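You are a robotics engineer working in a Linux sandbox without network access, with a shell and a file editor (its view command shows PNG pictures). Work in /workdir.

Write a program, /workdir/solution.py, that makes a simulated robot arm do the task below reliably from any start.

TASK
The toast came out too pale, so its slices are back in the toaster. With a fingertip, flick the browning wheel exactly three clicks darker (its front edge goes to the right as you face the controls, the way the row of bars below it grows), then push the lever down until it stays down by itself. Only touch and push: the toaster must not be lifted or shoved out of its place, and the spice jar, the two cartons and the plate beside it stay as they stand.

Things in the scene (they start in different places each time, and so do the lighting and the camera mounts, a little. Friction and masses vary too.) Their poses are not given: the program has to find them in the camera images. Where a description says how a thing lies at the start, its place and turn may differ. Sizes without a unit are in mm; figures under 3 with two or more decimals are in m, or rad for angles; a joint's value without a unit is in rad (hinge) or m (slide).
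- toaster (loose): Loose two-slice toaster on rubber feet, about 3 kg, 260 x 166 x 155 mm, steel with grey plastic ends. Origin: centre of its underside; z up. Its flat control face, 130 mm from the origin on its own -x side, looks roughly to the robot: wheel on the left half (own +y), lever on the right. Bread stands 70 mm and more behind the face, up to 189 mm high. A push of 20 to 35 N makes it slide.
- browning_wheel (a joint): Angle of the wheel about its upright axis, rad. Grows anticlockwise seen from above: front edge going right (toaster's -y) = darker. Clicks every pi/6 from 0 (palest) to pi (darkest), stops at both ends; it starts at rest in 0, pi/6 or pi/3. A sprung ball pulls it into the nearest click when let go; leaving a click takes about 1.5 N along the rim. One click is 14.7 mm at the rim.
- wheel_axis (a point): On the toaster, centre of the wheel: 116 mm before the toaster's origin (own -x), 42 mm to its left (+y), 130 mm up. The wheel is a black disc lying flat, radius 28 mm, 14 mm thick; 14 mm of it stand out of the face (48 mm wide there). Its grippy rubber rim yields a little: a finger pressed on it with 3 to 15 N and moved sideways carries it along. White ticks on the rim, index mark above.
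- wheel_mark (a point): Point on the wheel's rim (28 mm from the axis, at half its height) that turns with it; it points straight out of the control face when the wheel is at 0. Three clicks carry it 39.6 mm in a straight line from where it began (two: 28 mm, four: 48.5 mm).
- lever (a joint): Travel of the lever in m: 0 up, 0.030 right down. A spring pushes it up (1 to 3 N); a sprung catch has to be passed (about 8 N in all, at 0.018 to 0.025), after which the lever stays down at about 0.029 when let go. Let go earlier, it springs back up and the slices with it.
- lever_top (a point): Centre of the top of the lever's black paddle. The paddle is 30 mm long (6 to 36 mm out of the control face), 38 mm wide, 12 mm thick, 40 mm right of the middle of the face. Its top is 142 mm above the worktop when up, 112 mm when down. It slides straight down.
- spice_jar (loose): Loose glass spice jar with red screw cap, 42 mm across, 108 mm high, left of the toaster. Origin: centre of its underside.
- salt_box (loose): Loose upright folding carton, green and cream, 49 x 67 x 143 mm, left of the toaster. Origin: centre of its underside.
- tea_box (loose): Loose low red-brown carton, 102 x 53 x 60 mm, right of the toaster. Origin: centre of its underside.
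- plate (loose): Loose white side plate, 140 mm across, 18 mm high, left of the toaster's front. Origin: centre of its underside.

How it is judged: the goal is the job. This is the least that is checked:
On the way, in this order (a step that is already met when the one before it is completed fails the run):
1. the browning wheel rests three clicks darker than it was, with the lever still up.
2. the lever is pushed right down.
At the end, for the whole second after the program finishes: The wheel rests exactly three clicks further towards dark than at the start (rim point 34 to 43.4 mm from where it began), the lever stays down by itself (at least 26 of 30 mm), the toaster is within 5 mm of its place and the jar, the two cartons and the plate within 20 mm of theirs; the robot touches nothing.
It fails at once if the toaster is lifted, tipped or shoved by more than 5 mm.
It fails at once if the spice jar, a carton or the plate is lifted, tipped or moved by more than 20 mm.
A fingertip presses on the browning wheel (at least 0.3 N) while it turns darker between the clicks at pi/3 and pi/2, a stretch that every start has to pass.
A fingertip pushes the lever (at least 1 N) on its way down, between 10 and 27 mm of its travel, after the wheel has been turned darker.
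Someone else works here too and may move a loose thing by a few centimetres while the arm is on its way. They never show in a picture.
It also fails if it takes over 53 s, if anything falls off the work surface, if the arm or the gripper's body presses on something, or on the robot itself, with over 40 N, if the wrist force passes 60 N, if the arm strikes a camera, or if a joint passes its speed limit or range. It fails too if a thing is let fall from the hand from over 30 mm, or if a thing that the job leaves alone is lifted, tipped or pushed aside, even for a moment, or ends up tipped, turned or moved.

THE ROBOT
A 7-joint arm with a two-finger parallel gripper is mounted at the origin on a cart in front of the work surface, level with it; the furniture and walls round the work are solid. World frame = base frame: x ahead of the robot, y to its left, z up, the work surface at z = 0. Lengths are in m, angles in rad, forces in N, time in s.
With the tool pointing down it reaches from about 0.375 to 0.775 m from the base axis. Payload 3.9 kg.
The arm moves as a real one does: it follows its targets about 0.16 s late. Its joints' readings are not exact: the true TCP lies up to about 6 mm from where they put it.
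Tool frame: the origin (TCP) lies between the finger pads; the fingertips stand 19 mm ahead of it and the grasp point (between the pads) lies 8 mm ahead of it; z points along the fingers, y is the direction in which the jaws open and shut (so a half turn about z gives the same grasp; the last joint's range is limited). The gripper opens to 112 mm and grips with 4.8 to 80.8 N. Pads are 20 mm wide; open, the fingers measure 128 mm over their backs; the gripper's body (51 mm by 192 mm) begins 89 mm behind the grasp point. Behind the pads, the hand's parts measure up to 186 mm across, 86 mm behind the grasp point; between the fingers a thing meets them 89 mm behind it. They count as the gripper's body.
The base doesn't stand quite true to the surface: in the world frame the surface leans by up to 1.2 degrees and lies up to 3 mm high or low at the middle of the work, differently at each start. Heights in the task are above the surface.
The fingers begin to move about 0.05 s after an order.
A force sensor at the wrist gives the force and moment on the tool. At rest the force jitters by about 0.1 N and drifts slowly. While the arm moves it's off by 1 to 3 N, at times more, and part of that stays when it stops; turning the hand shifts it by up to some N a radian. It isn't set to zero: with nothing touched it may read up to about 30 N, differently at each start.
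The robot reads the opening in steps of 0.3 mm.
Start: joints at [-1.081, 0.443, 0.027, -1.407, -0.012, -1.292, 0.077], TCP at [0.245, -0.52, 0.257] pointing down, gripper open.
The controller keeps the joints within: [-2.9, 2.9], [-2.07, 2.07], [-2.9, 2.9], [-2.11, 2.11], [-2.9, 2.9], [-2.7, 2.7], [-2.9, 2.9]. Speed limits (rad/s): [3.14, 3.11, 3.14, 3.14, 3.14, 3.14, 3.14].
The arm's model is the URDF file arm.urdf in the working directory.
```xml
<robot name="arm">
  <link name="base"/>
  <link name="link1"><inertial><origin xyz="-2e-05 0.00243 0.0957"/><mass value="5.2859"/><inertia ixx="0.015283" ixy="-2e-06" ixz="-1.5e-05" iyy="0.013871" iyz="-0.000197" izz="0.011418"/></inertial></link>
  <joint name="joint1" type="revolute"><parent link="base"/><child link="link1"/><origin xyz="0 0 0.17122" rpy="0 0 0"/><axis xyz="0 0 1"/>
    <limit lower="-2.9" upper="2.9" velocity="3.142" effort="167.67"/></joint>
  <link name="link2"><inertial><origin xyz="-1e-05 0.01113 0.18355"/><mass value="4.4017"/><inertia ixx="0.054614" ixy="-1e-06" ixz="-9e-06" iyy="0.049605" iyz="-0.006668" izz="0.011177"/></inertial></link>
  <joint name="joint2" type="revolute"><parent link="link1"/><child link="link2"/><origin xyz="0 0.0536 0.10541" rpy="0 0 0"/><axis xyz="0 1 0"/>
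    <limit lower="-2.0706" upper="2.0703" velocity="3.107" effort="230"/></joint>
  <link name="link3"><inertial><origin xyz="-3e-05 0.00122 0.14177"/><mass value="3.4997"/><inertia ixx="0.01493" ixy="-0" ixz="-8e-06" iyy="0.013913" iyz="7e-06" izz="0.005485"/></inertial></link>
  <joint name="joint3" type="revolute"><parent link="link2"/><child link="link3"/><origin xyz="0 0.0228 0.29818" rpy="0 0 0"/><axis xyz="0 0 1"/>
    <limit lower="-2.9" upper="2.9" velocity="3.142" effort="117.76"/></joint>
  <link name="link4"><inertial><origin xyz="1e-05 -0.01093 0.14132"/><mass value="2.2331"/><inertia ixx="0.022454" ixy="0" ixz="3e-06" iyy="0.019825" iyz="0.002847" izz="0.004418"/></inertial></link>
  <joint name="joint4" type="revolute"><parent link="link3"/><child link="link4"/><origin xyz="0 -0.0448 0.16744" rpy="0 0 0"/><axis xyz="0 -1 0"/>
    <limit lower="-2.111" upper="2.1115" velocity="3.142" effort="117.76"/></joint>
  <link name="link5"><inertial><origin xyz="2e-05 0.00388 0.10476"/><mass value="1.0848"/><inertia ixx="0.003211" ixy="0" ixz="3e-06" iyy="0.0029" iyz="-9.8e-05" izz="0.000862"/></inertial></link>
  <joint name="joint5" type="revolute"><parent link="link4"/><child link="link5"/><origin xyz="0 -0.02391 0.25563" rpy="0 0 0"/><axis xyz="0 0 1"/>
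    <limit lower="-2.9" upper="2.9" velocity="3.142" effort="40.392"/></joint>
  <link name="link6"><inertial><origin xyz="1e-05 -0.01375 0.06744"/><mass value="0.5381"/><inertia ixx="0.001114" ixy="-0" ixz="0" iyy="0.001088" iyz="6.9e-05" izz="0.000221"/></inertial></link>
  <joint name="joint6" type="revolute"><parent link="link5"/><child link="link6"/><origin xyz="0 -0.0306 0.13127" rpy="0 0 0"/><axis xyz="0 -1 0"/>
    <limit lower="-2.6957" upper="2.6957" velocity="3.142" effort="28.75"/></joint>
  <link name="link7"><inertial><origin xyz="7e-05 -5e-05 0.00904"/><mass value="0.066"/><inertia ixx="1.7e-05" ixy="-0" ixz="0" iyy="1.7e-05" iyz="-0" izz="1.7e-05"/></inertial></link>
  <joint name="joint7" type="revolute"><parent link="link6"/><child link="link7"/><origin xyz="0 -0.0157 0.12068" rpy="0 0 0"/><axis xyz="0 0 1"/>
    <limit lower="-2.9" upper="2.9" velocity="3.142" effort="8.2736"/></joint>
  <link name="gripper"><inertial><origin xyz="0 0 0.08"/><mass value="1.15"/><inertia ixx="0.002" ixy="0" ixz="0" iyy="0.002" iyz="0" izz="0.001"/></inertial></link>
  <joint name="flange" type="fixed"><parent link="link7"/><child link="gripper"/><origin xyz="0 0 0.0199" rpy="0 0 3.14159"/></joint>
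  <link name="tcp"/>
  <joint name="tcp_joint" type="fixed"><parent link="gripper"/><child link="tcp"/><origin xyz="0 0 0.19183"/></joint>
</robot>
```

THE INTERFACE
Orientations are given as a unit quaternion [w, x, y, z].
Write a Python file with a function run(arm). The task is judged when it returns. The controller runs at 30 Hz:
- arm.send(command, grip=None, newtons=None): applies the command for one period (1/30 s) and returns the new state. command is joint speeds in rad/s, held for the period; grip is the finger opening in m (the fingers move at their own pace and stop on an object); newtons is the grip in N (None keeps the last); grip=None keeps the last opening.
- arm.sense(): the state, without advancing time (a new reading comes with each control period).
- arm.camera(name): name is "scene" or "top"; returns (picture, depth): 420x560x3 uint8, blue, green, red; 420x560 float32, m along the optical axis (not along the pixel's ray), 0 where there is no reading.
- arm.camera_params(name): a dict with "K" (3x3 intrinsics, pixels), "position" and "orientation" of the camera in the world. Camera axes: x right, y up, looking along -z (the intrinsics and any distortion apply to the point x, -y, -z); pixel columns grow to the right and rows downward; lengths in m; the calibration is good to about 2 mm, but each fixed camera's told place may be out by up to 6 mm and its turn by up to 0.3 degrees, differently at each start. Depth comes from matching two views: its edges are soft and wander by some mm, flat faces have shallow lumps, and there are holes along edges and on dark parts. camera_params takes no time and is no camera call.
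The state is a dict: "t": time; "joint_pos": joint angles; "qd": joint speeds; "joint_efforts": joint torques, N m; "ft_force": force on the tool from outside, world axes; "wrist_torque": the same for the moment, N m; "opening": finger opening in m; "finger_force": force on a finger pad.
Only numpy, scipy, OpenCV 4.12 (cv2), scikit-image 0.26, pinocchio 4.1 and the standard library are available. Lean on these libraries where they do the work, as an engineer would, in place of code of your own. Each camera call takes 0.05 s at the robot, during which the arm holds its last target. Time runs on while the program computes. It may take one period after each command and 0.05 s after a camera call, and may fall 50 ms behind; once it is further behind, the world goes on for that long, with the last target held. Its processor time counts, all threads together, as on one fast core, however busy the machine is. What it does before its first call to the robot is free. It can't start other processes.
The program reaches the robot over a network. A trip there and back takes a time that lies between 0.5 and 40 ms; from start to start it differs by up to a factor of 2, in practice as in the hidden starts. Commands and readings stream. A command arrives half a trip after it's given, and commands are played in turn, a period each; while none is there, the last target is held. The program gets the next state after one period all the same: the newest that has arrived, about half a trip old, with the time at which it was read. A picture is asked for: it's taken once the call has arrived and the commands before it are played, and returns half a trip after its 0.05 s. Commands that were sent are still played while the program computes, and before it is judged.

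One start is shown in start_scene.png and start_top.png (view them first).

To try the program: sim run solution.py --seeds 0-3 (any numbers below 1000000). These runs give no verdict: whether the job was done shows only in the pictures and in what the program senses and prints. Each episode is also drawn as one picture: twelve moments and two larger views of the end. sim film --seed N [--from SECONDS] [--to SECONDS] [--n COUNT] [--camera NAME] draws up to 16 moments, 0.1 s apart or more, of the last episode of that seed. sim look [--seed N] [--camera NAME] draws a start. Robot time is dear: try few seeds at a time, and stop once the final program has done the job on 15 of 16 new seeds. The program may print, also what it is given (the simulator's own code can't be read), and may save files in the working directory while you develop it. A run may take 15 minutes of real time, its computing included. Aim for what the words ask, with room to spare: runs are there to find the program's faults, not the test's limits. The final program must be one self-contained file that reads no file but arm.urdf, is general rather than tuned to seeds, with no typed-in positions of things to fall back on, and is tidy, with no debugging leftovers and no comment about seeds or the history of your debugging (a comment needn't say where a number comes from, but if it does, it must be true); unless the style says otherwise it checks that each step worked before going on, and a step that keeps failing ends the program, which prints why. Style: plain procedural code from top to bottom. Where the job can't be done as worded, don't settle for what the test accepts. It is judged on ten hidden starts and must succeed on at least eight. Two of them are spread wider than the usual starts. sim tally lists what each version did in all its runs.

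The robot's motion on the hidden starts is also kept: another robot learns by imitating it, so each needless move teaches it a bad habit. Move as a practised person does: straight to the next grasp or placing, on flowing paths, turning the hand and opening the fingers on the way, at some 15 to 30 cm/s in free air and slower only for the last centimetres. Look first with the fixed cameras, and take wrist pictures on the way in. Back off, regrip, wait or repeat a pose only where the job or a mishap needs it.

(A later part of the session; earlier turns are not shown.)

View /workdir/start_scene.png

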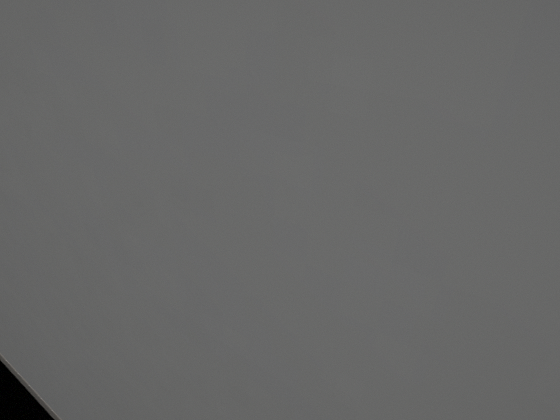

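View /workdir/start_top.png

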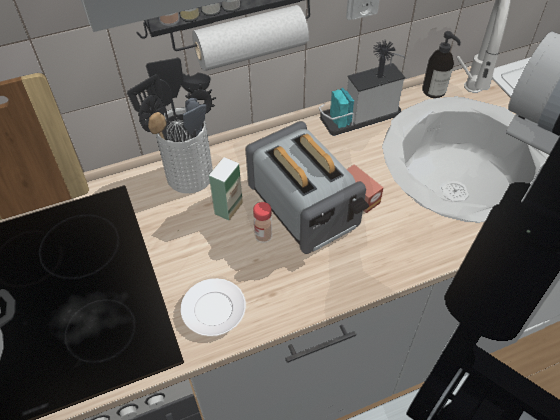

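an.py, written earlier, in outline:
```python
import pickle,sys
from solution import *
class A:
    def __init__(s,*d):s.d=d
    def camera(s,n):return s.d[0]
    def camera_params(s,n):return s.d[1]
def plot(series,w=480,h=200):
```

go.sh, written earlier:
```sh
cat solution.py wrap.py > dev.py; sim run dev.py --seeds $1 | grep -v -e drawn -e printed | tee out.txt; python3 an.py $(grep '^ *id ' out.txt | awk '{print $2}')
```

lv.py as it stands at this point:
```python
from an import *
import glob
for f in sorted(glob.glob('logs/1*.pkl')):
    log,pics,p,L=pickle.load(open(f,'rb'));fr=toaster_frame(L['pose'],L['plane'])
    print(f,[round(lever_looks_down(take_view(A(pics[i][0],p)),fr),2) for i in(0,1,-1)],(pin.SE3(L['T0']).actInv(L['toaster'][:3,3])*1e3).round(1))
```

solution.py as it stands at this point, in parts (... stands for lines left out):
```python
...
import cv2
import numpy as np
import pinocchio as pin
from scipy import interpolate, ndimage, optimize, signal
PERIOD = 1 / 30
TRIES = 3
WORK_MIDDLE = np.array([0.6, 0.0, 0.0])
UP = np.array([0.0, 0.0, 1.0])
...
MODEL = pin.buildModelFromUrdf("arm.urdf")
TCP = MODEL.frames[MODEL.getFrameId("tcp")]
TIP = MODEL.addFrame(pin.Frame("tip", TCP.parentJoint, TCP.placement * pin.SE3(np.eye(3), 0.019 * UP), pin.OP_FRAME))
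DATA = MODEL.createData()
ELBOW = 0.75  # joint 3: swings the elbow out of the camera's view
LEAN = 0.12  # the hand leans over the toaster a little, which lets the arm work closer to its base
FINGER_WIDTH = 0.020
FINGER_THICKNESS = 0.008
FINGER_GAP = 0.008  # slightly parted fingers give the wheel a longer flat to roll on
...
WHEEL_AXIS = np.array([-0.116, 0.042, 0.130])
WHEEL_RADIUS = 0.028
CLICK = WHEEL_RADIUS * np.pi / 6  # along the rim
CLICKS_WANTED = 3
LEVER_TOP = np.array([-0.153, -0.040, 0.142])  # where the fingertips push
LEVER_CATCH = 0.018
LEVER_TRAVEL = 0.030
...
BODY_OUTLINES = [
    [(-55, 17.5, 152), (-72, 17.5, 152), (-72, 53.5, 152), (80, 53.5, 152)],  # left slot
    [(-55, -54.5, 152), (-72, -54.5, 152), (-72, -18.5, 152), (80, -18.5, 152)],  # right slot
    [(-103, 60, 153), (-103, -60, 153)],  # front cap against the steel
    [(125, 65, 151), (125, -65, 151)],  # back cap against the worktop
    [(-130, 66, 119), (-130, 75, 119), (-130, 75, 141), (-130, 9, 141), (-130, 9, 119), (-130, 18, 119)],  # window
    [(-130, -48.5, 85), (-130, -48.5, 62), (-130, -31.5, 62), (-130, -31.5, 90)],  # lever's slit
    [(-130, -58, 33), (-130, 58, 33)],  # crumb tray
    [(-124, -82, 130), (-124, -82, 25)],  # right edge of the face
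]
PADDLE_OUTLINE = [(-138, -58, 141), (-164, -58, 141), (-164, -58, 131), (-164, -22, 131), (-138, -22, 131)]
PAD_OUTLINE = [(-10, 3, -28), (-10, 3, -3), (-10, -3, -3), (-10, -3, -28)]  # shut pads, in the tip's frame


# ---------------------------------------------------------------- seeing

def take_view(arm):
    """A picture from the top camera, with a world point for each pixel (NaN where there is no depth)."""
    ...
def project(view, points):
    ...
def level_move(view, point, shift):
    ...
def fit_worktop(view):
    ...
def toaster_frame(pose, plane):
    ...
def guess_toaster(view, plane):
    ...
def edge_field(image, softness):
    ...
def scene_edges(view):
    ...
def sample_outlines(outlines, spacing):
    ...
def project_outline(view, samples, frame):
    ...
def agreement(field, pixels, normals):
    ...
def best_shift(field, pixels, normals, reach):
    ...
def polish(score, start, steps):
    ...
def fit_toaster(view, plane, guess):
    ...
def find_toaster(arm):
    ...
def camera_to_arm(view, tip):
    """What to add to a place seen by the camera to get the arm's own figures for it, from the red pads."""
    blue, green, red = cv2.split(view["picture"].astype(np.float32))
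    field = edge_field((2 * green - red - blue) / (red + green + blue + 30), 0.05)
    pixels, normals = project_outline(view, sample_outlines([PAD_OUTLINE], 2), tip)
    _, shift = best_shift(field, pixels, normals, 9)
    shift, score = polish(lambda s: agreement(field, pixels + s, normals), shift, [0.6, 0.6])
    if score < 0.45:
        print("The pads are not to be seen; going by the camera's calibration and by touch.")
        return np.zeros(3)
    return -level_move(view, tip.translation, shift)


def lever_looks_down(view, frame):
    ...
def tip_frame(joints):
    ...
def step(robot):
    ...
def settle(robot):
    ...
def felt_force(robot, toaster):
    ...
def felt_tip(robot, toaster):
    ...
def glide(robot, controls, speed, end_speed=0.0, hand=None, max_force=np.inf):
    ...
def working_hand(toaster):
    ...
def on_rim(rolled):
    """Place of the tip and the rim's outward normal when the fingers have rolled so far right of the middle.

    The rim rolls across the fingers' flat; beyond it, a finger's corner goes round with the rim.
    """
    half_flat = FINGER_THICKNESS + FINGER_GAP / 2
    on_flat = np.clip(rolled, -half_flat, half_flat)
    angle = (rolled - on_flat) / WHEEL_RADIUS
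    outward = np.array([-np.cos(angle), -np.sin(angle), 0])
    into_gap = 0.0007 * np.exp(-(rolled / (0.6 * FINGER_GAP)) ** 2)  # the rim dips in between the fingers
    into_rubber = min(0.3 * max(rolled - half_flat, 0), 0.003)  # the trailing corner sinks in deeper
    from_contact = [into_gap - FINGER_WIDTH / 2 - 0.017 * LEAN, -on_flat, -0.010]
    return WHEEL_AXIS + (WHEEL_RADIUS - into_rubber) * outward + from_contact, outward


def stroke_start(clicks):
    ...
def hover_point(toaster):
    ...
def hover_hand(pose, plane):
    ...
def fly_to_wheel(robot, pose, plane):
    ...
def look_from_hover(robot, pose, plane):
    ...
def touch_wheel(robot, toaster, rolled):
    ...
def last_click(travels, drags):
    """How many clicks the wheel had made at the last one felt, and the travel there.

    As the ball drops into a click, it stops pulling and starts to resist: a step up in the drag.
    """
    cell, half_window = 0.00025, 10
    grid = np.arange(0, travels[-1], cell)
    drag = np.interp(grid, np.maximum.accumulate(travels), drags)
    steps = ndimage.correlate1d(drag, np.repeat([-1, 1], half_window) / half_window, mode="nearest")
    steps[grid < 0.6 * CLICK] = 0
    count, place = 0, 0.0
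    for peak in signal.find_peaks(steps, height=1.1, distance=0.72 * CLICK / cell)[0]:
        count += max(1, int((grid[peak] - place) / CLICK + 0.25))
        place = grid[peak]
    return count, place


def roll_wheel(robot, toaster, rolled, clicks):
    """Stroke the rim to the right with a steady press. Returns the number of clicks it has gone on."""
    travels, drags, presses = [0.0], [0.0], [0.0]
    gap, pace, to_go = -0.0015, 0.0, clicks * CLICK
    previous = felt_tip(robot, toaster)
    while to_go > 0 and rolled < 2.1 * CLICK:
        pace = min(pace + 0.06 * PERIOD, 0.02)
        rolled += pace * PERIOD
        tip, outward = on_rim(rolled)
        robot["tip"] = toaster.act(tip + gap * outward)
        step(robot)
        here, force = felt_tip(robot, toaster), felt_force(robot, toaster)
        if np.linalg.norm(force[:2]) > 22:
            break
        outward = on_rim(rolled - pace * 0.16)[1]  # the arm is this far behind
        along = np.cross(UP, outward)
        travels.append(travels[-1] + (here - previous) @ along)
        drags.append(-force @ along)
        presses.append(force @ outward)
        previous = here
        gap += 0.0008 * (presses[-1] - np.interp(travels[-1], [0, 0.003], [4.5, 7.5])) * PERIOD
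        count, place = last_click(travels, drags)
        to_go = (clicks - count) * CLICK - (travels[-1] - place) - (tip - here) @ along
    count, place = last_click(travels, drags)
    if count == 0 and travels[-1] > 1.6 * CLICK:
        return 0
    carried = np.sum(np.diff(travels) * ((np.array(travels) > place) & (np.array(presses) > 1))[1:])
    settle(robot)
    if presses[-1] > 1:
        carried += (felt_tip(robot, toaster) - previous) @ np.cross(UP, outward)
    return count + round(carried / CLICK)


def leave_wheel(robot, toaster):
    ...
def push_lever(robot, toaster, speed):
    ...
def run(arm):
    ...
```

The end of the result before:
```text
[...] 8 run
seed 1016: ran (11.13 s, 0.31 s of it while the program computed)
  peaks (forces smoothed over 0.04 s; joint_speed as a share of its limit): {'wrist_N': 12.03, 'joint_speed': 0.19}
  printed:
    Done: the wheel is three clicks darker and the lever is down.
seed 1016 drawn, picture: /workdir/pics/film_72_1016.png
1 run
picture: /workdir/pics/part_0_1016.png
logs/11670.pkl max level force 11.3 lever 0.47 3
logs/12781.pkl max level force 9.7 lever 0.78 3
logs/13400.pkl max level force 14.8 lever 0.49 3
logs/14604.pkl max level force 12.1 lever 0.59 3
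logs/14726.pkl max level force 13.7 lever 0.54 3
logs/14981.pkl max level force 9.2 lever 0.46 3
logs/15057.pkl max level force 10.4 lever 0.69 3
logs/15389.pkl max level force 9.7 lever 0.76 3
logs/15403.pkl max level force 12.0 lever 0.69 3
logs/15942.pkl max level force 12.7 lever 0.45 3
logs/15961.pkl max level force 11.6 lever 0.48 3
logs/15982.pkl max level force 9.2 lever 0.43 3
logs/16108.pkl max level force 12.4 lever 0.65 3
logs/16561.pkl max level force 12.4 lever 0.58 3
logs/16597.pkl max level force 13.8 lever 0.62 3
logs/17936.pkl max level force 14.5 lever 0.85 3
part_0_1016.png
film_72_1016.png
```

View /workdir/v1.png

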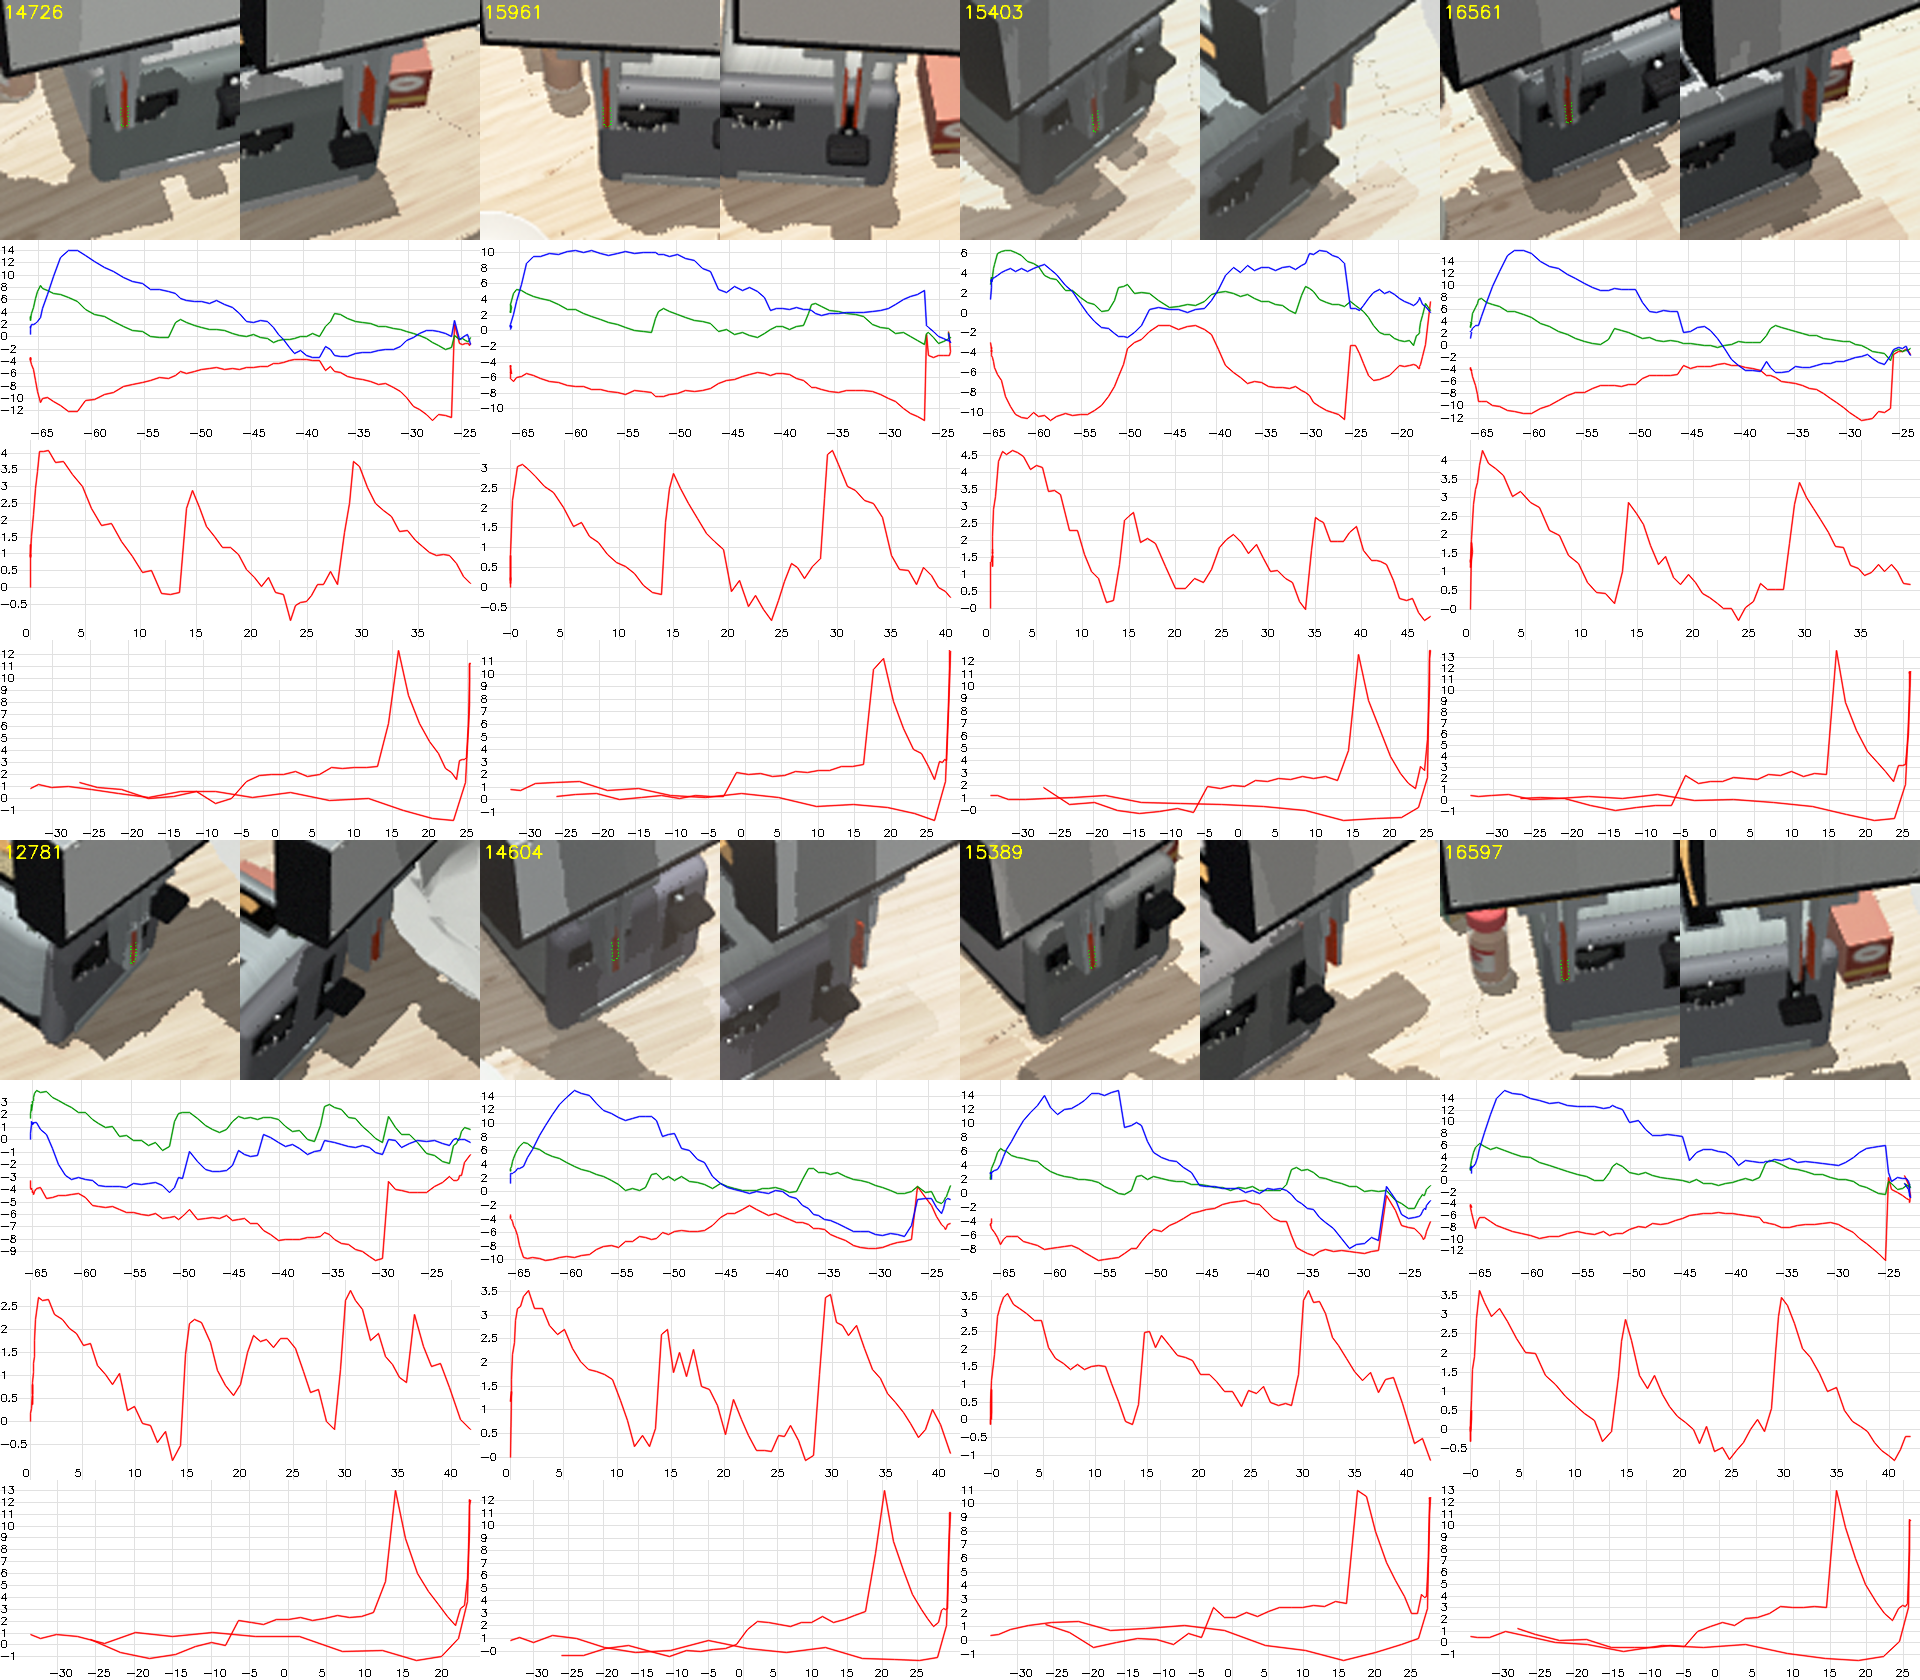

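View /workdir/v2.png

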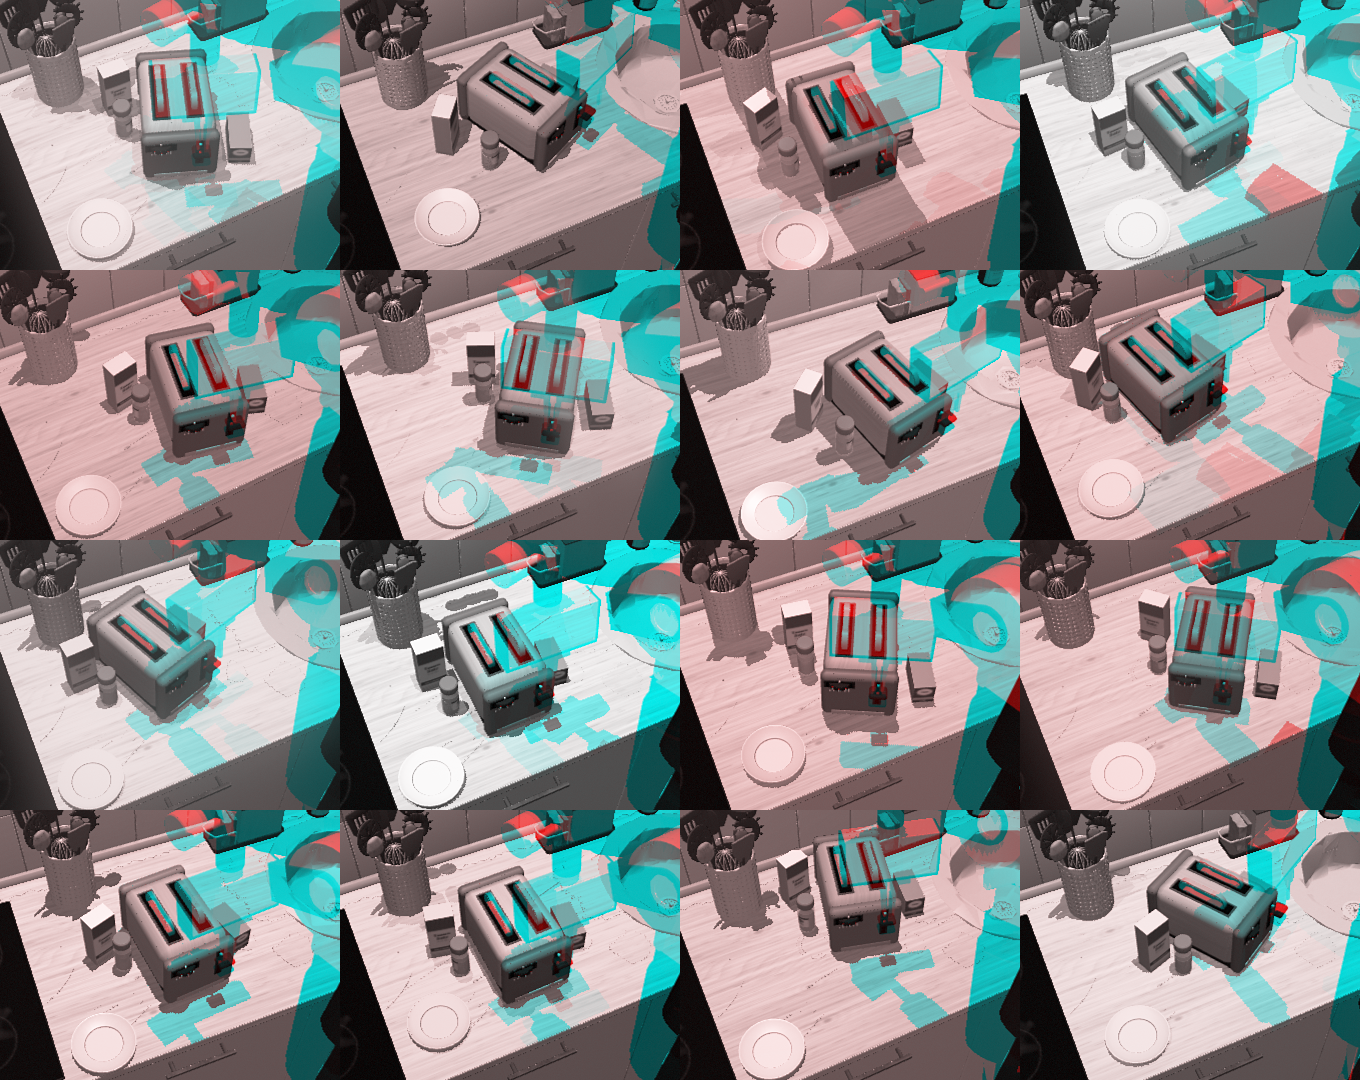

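```bash
cd /workdir; cat > ck.py <<'E'
from an import *
import glob,solution as S
np.set_printoptions(linewidth=200,suppress=True)
fs=sorted(glob.glob('logs/1*.pkl'))+sorted(glob.glob('old/1*.pkl'));Ls=[pickle.load(open(f,'rb')) for f in fs]
for hw in (4,5,6,8,10):
    tr,fa=[],[]
    for _,_,_,L in Ls:
        g=np.arange(0,L['tr'][-1],.00025);d=np.interp(g,np.maximum.accumulate(L['tr']),L['dr']);st=ndimage.correlate1d(d,np.repeat([-1,1],hw)/hw,mode='nearest');st[g<.0088]=0
        c2=L['lc'][1];m1=abs(g-.0148)<.003;m2=abs(g-c2)<.003
        tr+=[st[m1].max(),st[m2].max()];fa.append(st[~m1&~m2].max())
    print(hw,np.sort(tr)[:5].round(2),np.sort(fa)[-5:].round(2))
o=[]
for f,(log,pics,p,L) in zip(fs,Ls):
    v=take_view(A(pics[1][0],p));tip=tip_frame(log[pics[1][1]-1][1]['joint_pos'])
    b,g,r=cv2.split(v['picture'].astype(np.float32));out=[]
    for soft,O in((.05,[PAD_OUTLINE]),(.05,[PAD_OUTLINE]+[PAD_OUTLINE[1:3]]*3),(.1,[PAD_OUTLINE]+[PAD_OUTLINE[1:3]]*3)):
        F=edge_field((2*g-r-b)/(r+g+b+30),soft);px,n=project_outline(v,sample_outlines(O,2),tip);_,s=best_shift(F,px,n,9);s,sc=polish(lambda s:agreement(F,px+s,n),s,[.6,.6]);out.append(np.r_[s,sc])
    print(f,np.round(out,2).ravel(),(pin.SE3(L['T0']).actInv(L['toaster'][:3,3])*1e3).round(1)[0])
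    if any(k in f for k in('15403','15389','15057','16108')):
        T=pin.SE3(L['toaster']);W=[(q,s) for q,s in log if L['t1']<s['t']<L['t2']];t=np.array([s['t'] for q,s in W])
        X=np.array([T.actInv(tip_frame(s['joint_pos']).translation) for q,s in W])*1e3;C=np.array([T.actInv(tip_frame(q).translation) for q,s in W])*1e3
        F=np.array([(s['ft_force']-L['tare'])@T.rotation for q,s in W])
        o.append(np.vstack([plot([(t,X[:,0]),(t,C[:,0])],480,300),plot([(t,F[:,i]) for i in range(3)],480,300),plot([(t,X[:,2]),(t,C[:,2])],480,200)]))
cv2.imwrite('v.png',np.hstack(o))
E
python3 ck.py
```

View /workdir/v.png

```text
4 [1.61 1.7  1.74 1.76 1.79] [0.86 0.88 0.9  0.98 1.03]
5 [1.68 1.84 1.86 1.87 1.87] [0.92 0.97 0.97 0.98 0.98]
6 [1.7  1.85 1.85 1.85 1.92] [0.97 0.99 1.02 1.06 1.07]
8 [1.64 1.78 1.79 1.79 1.81] [1.03 1.06 1.07 1.11 1.11]
10 [1.51 1.56 1.68 1.75 1.76] [1.01 1.02 1.04 1.06 1.07]
logs/11670.pkl [ 6.3  -0.85  0.73  6.28 -0.44  0.7   6.28 -0.73  0.46] 1.7
logs/12781.pkl [ 0.59 -1.73  0.76  0.6  -1.11  0.71  0.6  -1.24  0.5 ] -4.3
logs/13400.pkl [ 3.02 -3.2   0.86  3.03 -2.94  0.83  3.03 -3.07  0.66] -1.4
logs/14604.pkl [ 2.16 -3.55  0.63  2.54  0.68  0.59  2.53  0.69  0.36] 2.4
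logs/14726.pkl [-0.57 -1.79  0.85 -0.55 -1.09  0.81 -0.54 -1.55  0.62] -1.0
logs/14981.pkl [ 2.54 -0.29  0.87  2.55  0.12  0.84  2.55 -0.    0.66] -0.9
logs/15057.pkl [5.44 1.11 0.78 5.45 1.68 0.74 5.46 1.56 0.53] 2.2
logs/15389.pkl [1.28 0.51 0.83 1.41 0.96 0.79 1.32 0.97 0.6 ] 0.8
logs/15403.pkl [2.46 1.67 0.65 2.5  1.99 0.62 2.48 1.84 0.38] -0.9
logs/15942.pkl [-0.1   0.92  0.82 -0.08  1.4   0.78 -0.09  1.08  0.57] -0.5
logs/15961.pkl [ 2.79 -1.49  0.88  2.78 -0.66  0.83  2.79 -1.16  0.66] -0.8
logs/15982.pkl [ 0.58 -0.51  0.81  0.56 -0.25  0.77  0.59 -0.36  0.56] -1.3
logs/16108.pkl [5.18 1.68 0.83 5.31 2.17 0.79 5.26 2.05 0.59] 3.2
logs/16561.pkl [ 0.9  -2.6   0.84  1.05 -2.19  0.8   1.01 -2.41  0.62] -0.6
logs/16597.pkl [0.71 4.41 0.84 0.77 4.75 0.8  0.72 4.75 0.6 ] -1.2
logs/17936.pkl [ 1.55 -1.48  0.79  1.53 -0.59  0.77  1.55 -0.55  0.57] 3.2
old/11581.pkl [-0.18  4.07  0.8  -0.06  4.5   0.76 -0.08  4.38  0.56] 0.6
old/11914.pkl [2.82 4.65 0.77 2.87 5.21 0.7  2.85 5.18 0.5 ] -0.4
old/12952.pkl [1.76 1.23 0.8  1.93 1.65 0.75 1.87 1.34 0.54] 0.2
old/13362.pkl [ 1.48 -1.14  0.7   1.51 -0.38  0.65  1.51 -0.43  0.42] -1.5
old/13402.pkl [ 1.8  -0.67  0.83  1.83 -0.26  0.79  1.82 -0.26  0.59] -0.2
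old/14390.pkl [ 1.01 -0.5   0.82  1.08  0.07  0.78  1.08 -0.04  0.58] 0.7
old/14485.pkl [ 0.35 -1.48  0.85  0.22 -0.9   0.81  0.27 -0.9   0.62] 1.2
old/15114.pkl [ 3.23 -0.4   0.84  3.34  0.06  0.79  3.32  0.03  0.61] 0.7
old/15246.pkl [ 0.74 -2.55  0.86  0.87 -2.15  0.83  0.89 -2.29  0.64] 0.4
old/15591.pkl [ 3.   -1.37  0.84  3.04 -0.64  0.81  3.03 -0.67  0.62] 1.1
old/15702.pkl [3.6  0.63 0.84 4.   1.   0.8  3.64 1.02 0.6 ] -2.3
old/15760.pkl [2.83 2.21 0.87 2.83 3.11 0.83 2.84 2.4  0.65] 0.6
old/16612.pkl [-2.46  1.24  0.78 -2.44  1.75  0.75 -2.44  1.72  0.54] 2.2
old/16862.pkl [1.33 2.   0.83 1.76 2.21 0.79 1.7  2.15 0.59] -1.9
old/18266.pkl [-1.22  2.29  0.81 -1.14  2.8   0.75 -1.14  2.36  0.55] -0.0
```

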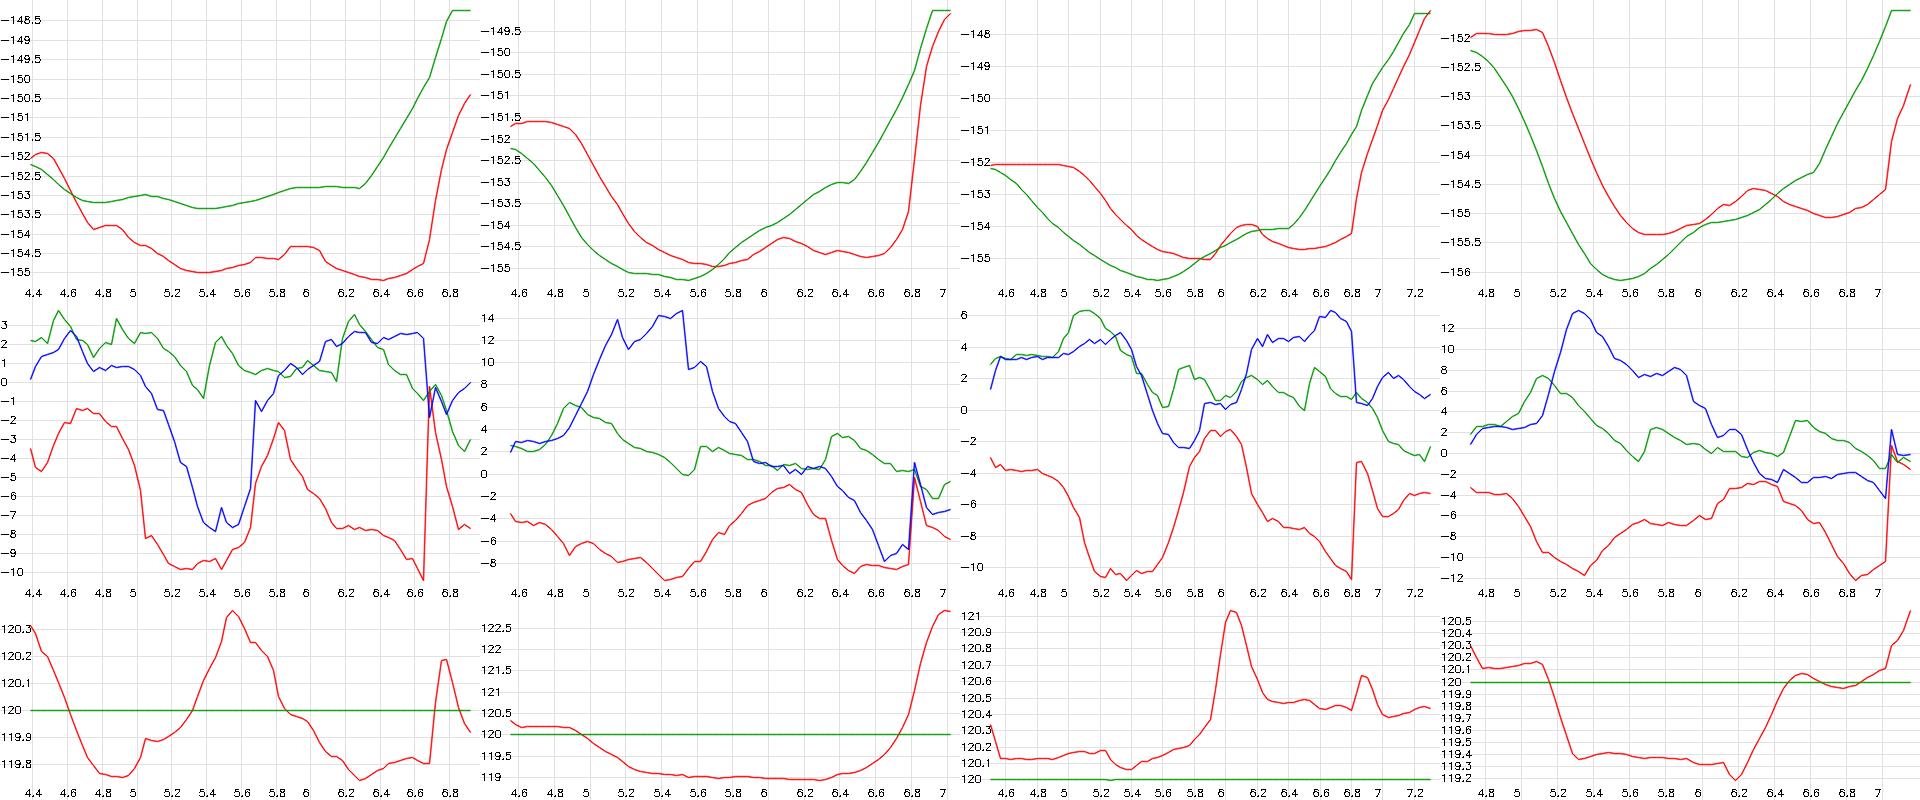

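```bash
cd /workdir; python3 - <<'E'
s=open('solution.py').read()
def rep(a,b):
    global s
    assert a in s,a
    s=s.replace(a,b)
rep('''PAD_OUTLINE = [(-10, 3, -28), (-10, 3, -3), (-10, -3, -3), (-10, -3, -28)]  # shut pads, in the tip's frame''',
'''PAD_OUTLINE = [(-10, 3, -28), (-10, 3, -1.5), (-10, -3, -1.5), (-10, -3, -28)]  # shut pads, in the tip's frame''')
rep('''    pixels, normals = project_outline(view, sample_outlines([PAD_OUTLINE], 2), tip)''','''    outlines = [PAD_OUTLINE] + 3 * [PAD_OUTLINE[1:3]]  # the short end counts extra: it alone fixes the height
    pixels, normals = project_outline(view, sample_outlines(outlines, 2), tip)''')
rep('score < 0.45','score < 0.4')
rep('0.00025, 10','0.00025, 5');rep('height=1.1','height=1.35')
rep('0.3 * max(rolled','0.25 * max(rolled')
rep('''        gap += 0.0008 * (presses[-1] - np.interp(travels[-1], [0, 0.003], [4.5, 7.5])) * PERIOD
''','''        least = np.interp(travels[-1], [0, 0.003], [4.5, 7.5])
        most = 10.5 if rolled < FINGER_GAP else 8.0  # easing off before the gap is passed would lose the grip
        gap += 0.0009 * (presses[-1] - np.clip(presses[-1], least, most)) * PERIOD
''')
open('solution.py','w').write(s)
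E
bash go.sh 1004,1010,1013,1014 | grep -v -e fit -e pad
```

View /workdir/v.png

```text
seed 1004: ran (11.0 s, 0.24 s of it while the program computed)
  peaks (forces smoothed over 0.04 s; joint_speed as a share of its limit): {'wrist_N': 12.87, 'joint_speed': 0.26}
    id 15057
    clicks 3 (2, np.float64(0.03))
    Done: the wheel is three clicks darker and the lever is down.
seed 1010: ran (10.98 s, 0.29 s of it while the program computed)
  peaks (forces smoothed over 0.04 s; joint_speed as a share of its limit): {'wrist_N': 12.91, 'joint_speed': 0.16}
    id 15403
    clicks 3 (2, np.float64(0.029))
    Done: the wheel is three clicks darker and the lever is down.
seed 1013: ran (11.32 s, 0.27 s of it while the program computed)
  peaks (forces smoothed over 0.04 s; joint_speed as a share of its limit): {'wrist_N': 17.46, 'joint_speed': 0.16}
    id 14604
    clicks 3 (2, np.float64(0.0285))
    Done: the wheel is three clicks darker and the lever is down.
seed 1014: ran (11.15 s, 0.19 s of it while the program computed)
  peaks (forces smoothed over 0.04 s; joint_speed as a share of its limit): {'wrist_N': 20.26, 'joint_speed': 0.16}
    id 15389
    clicks 3 (2, np.float64(0.02925))
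    Done: the wheel is three clicks darker and the lever is down.
4 run
```

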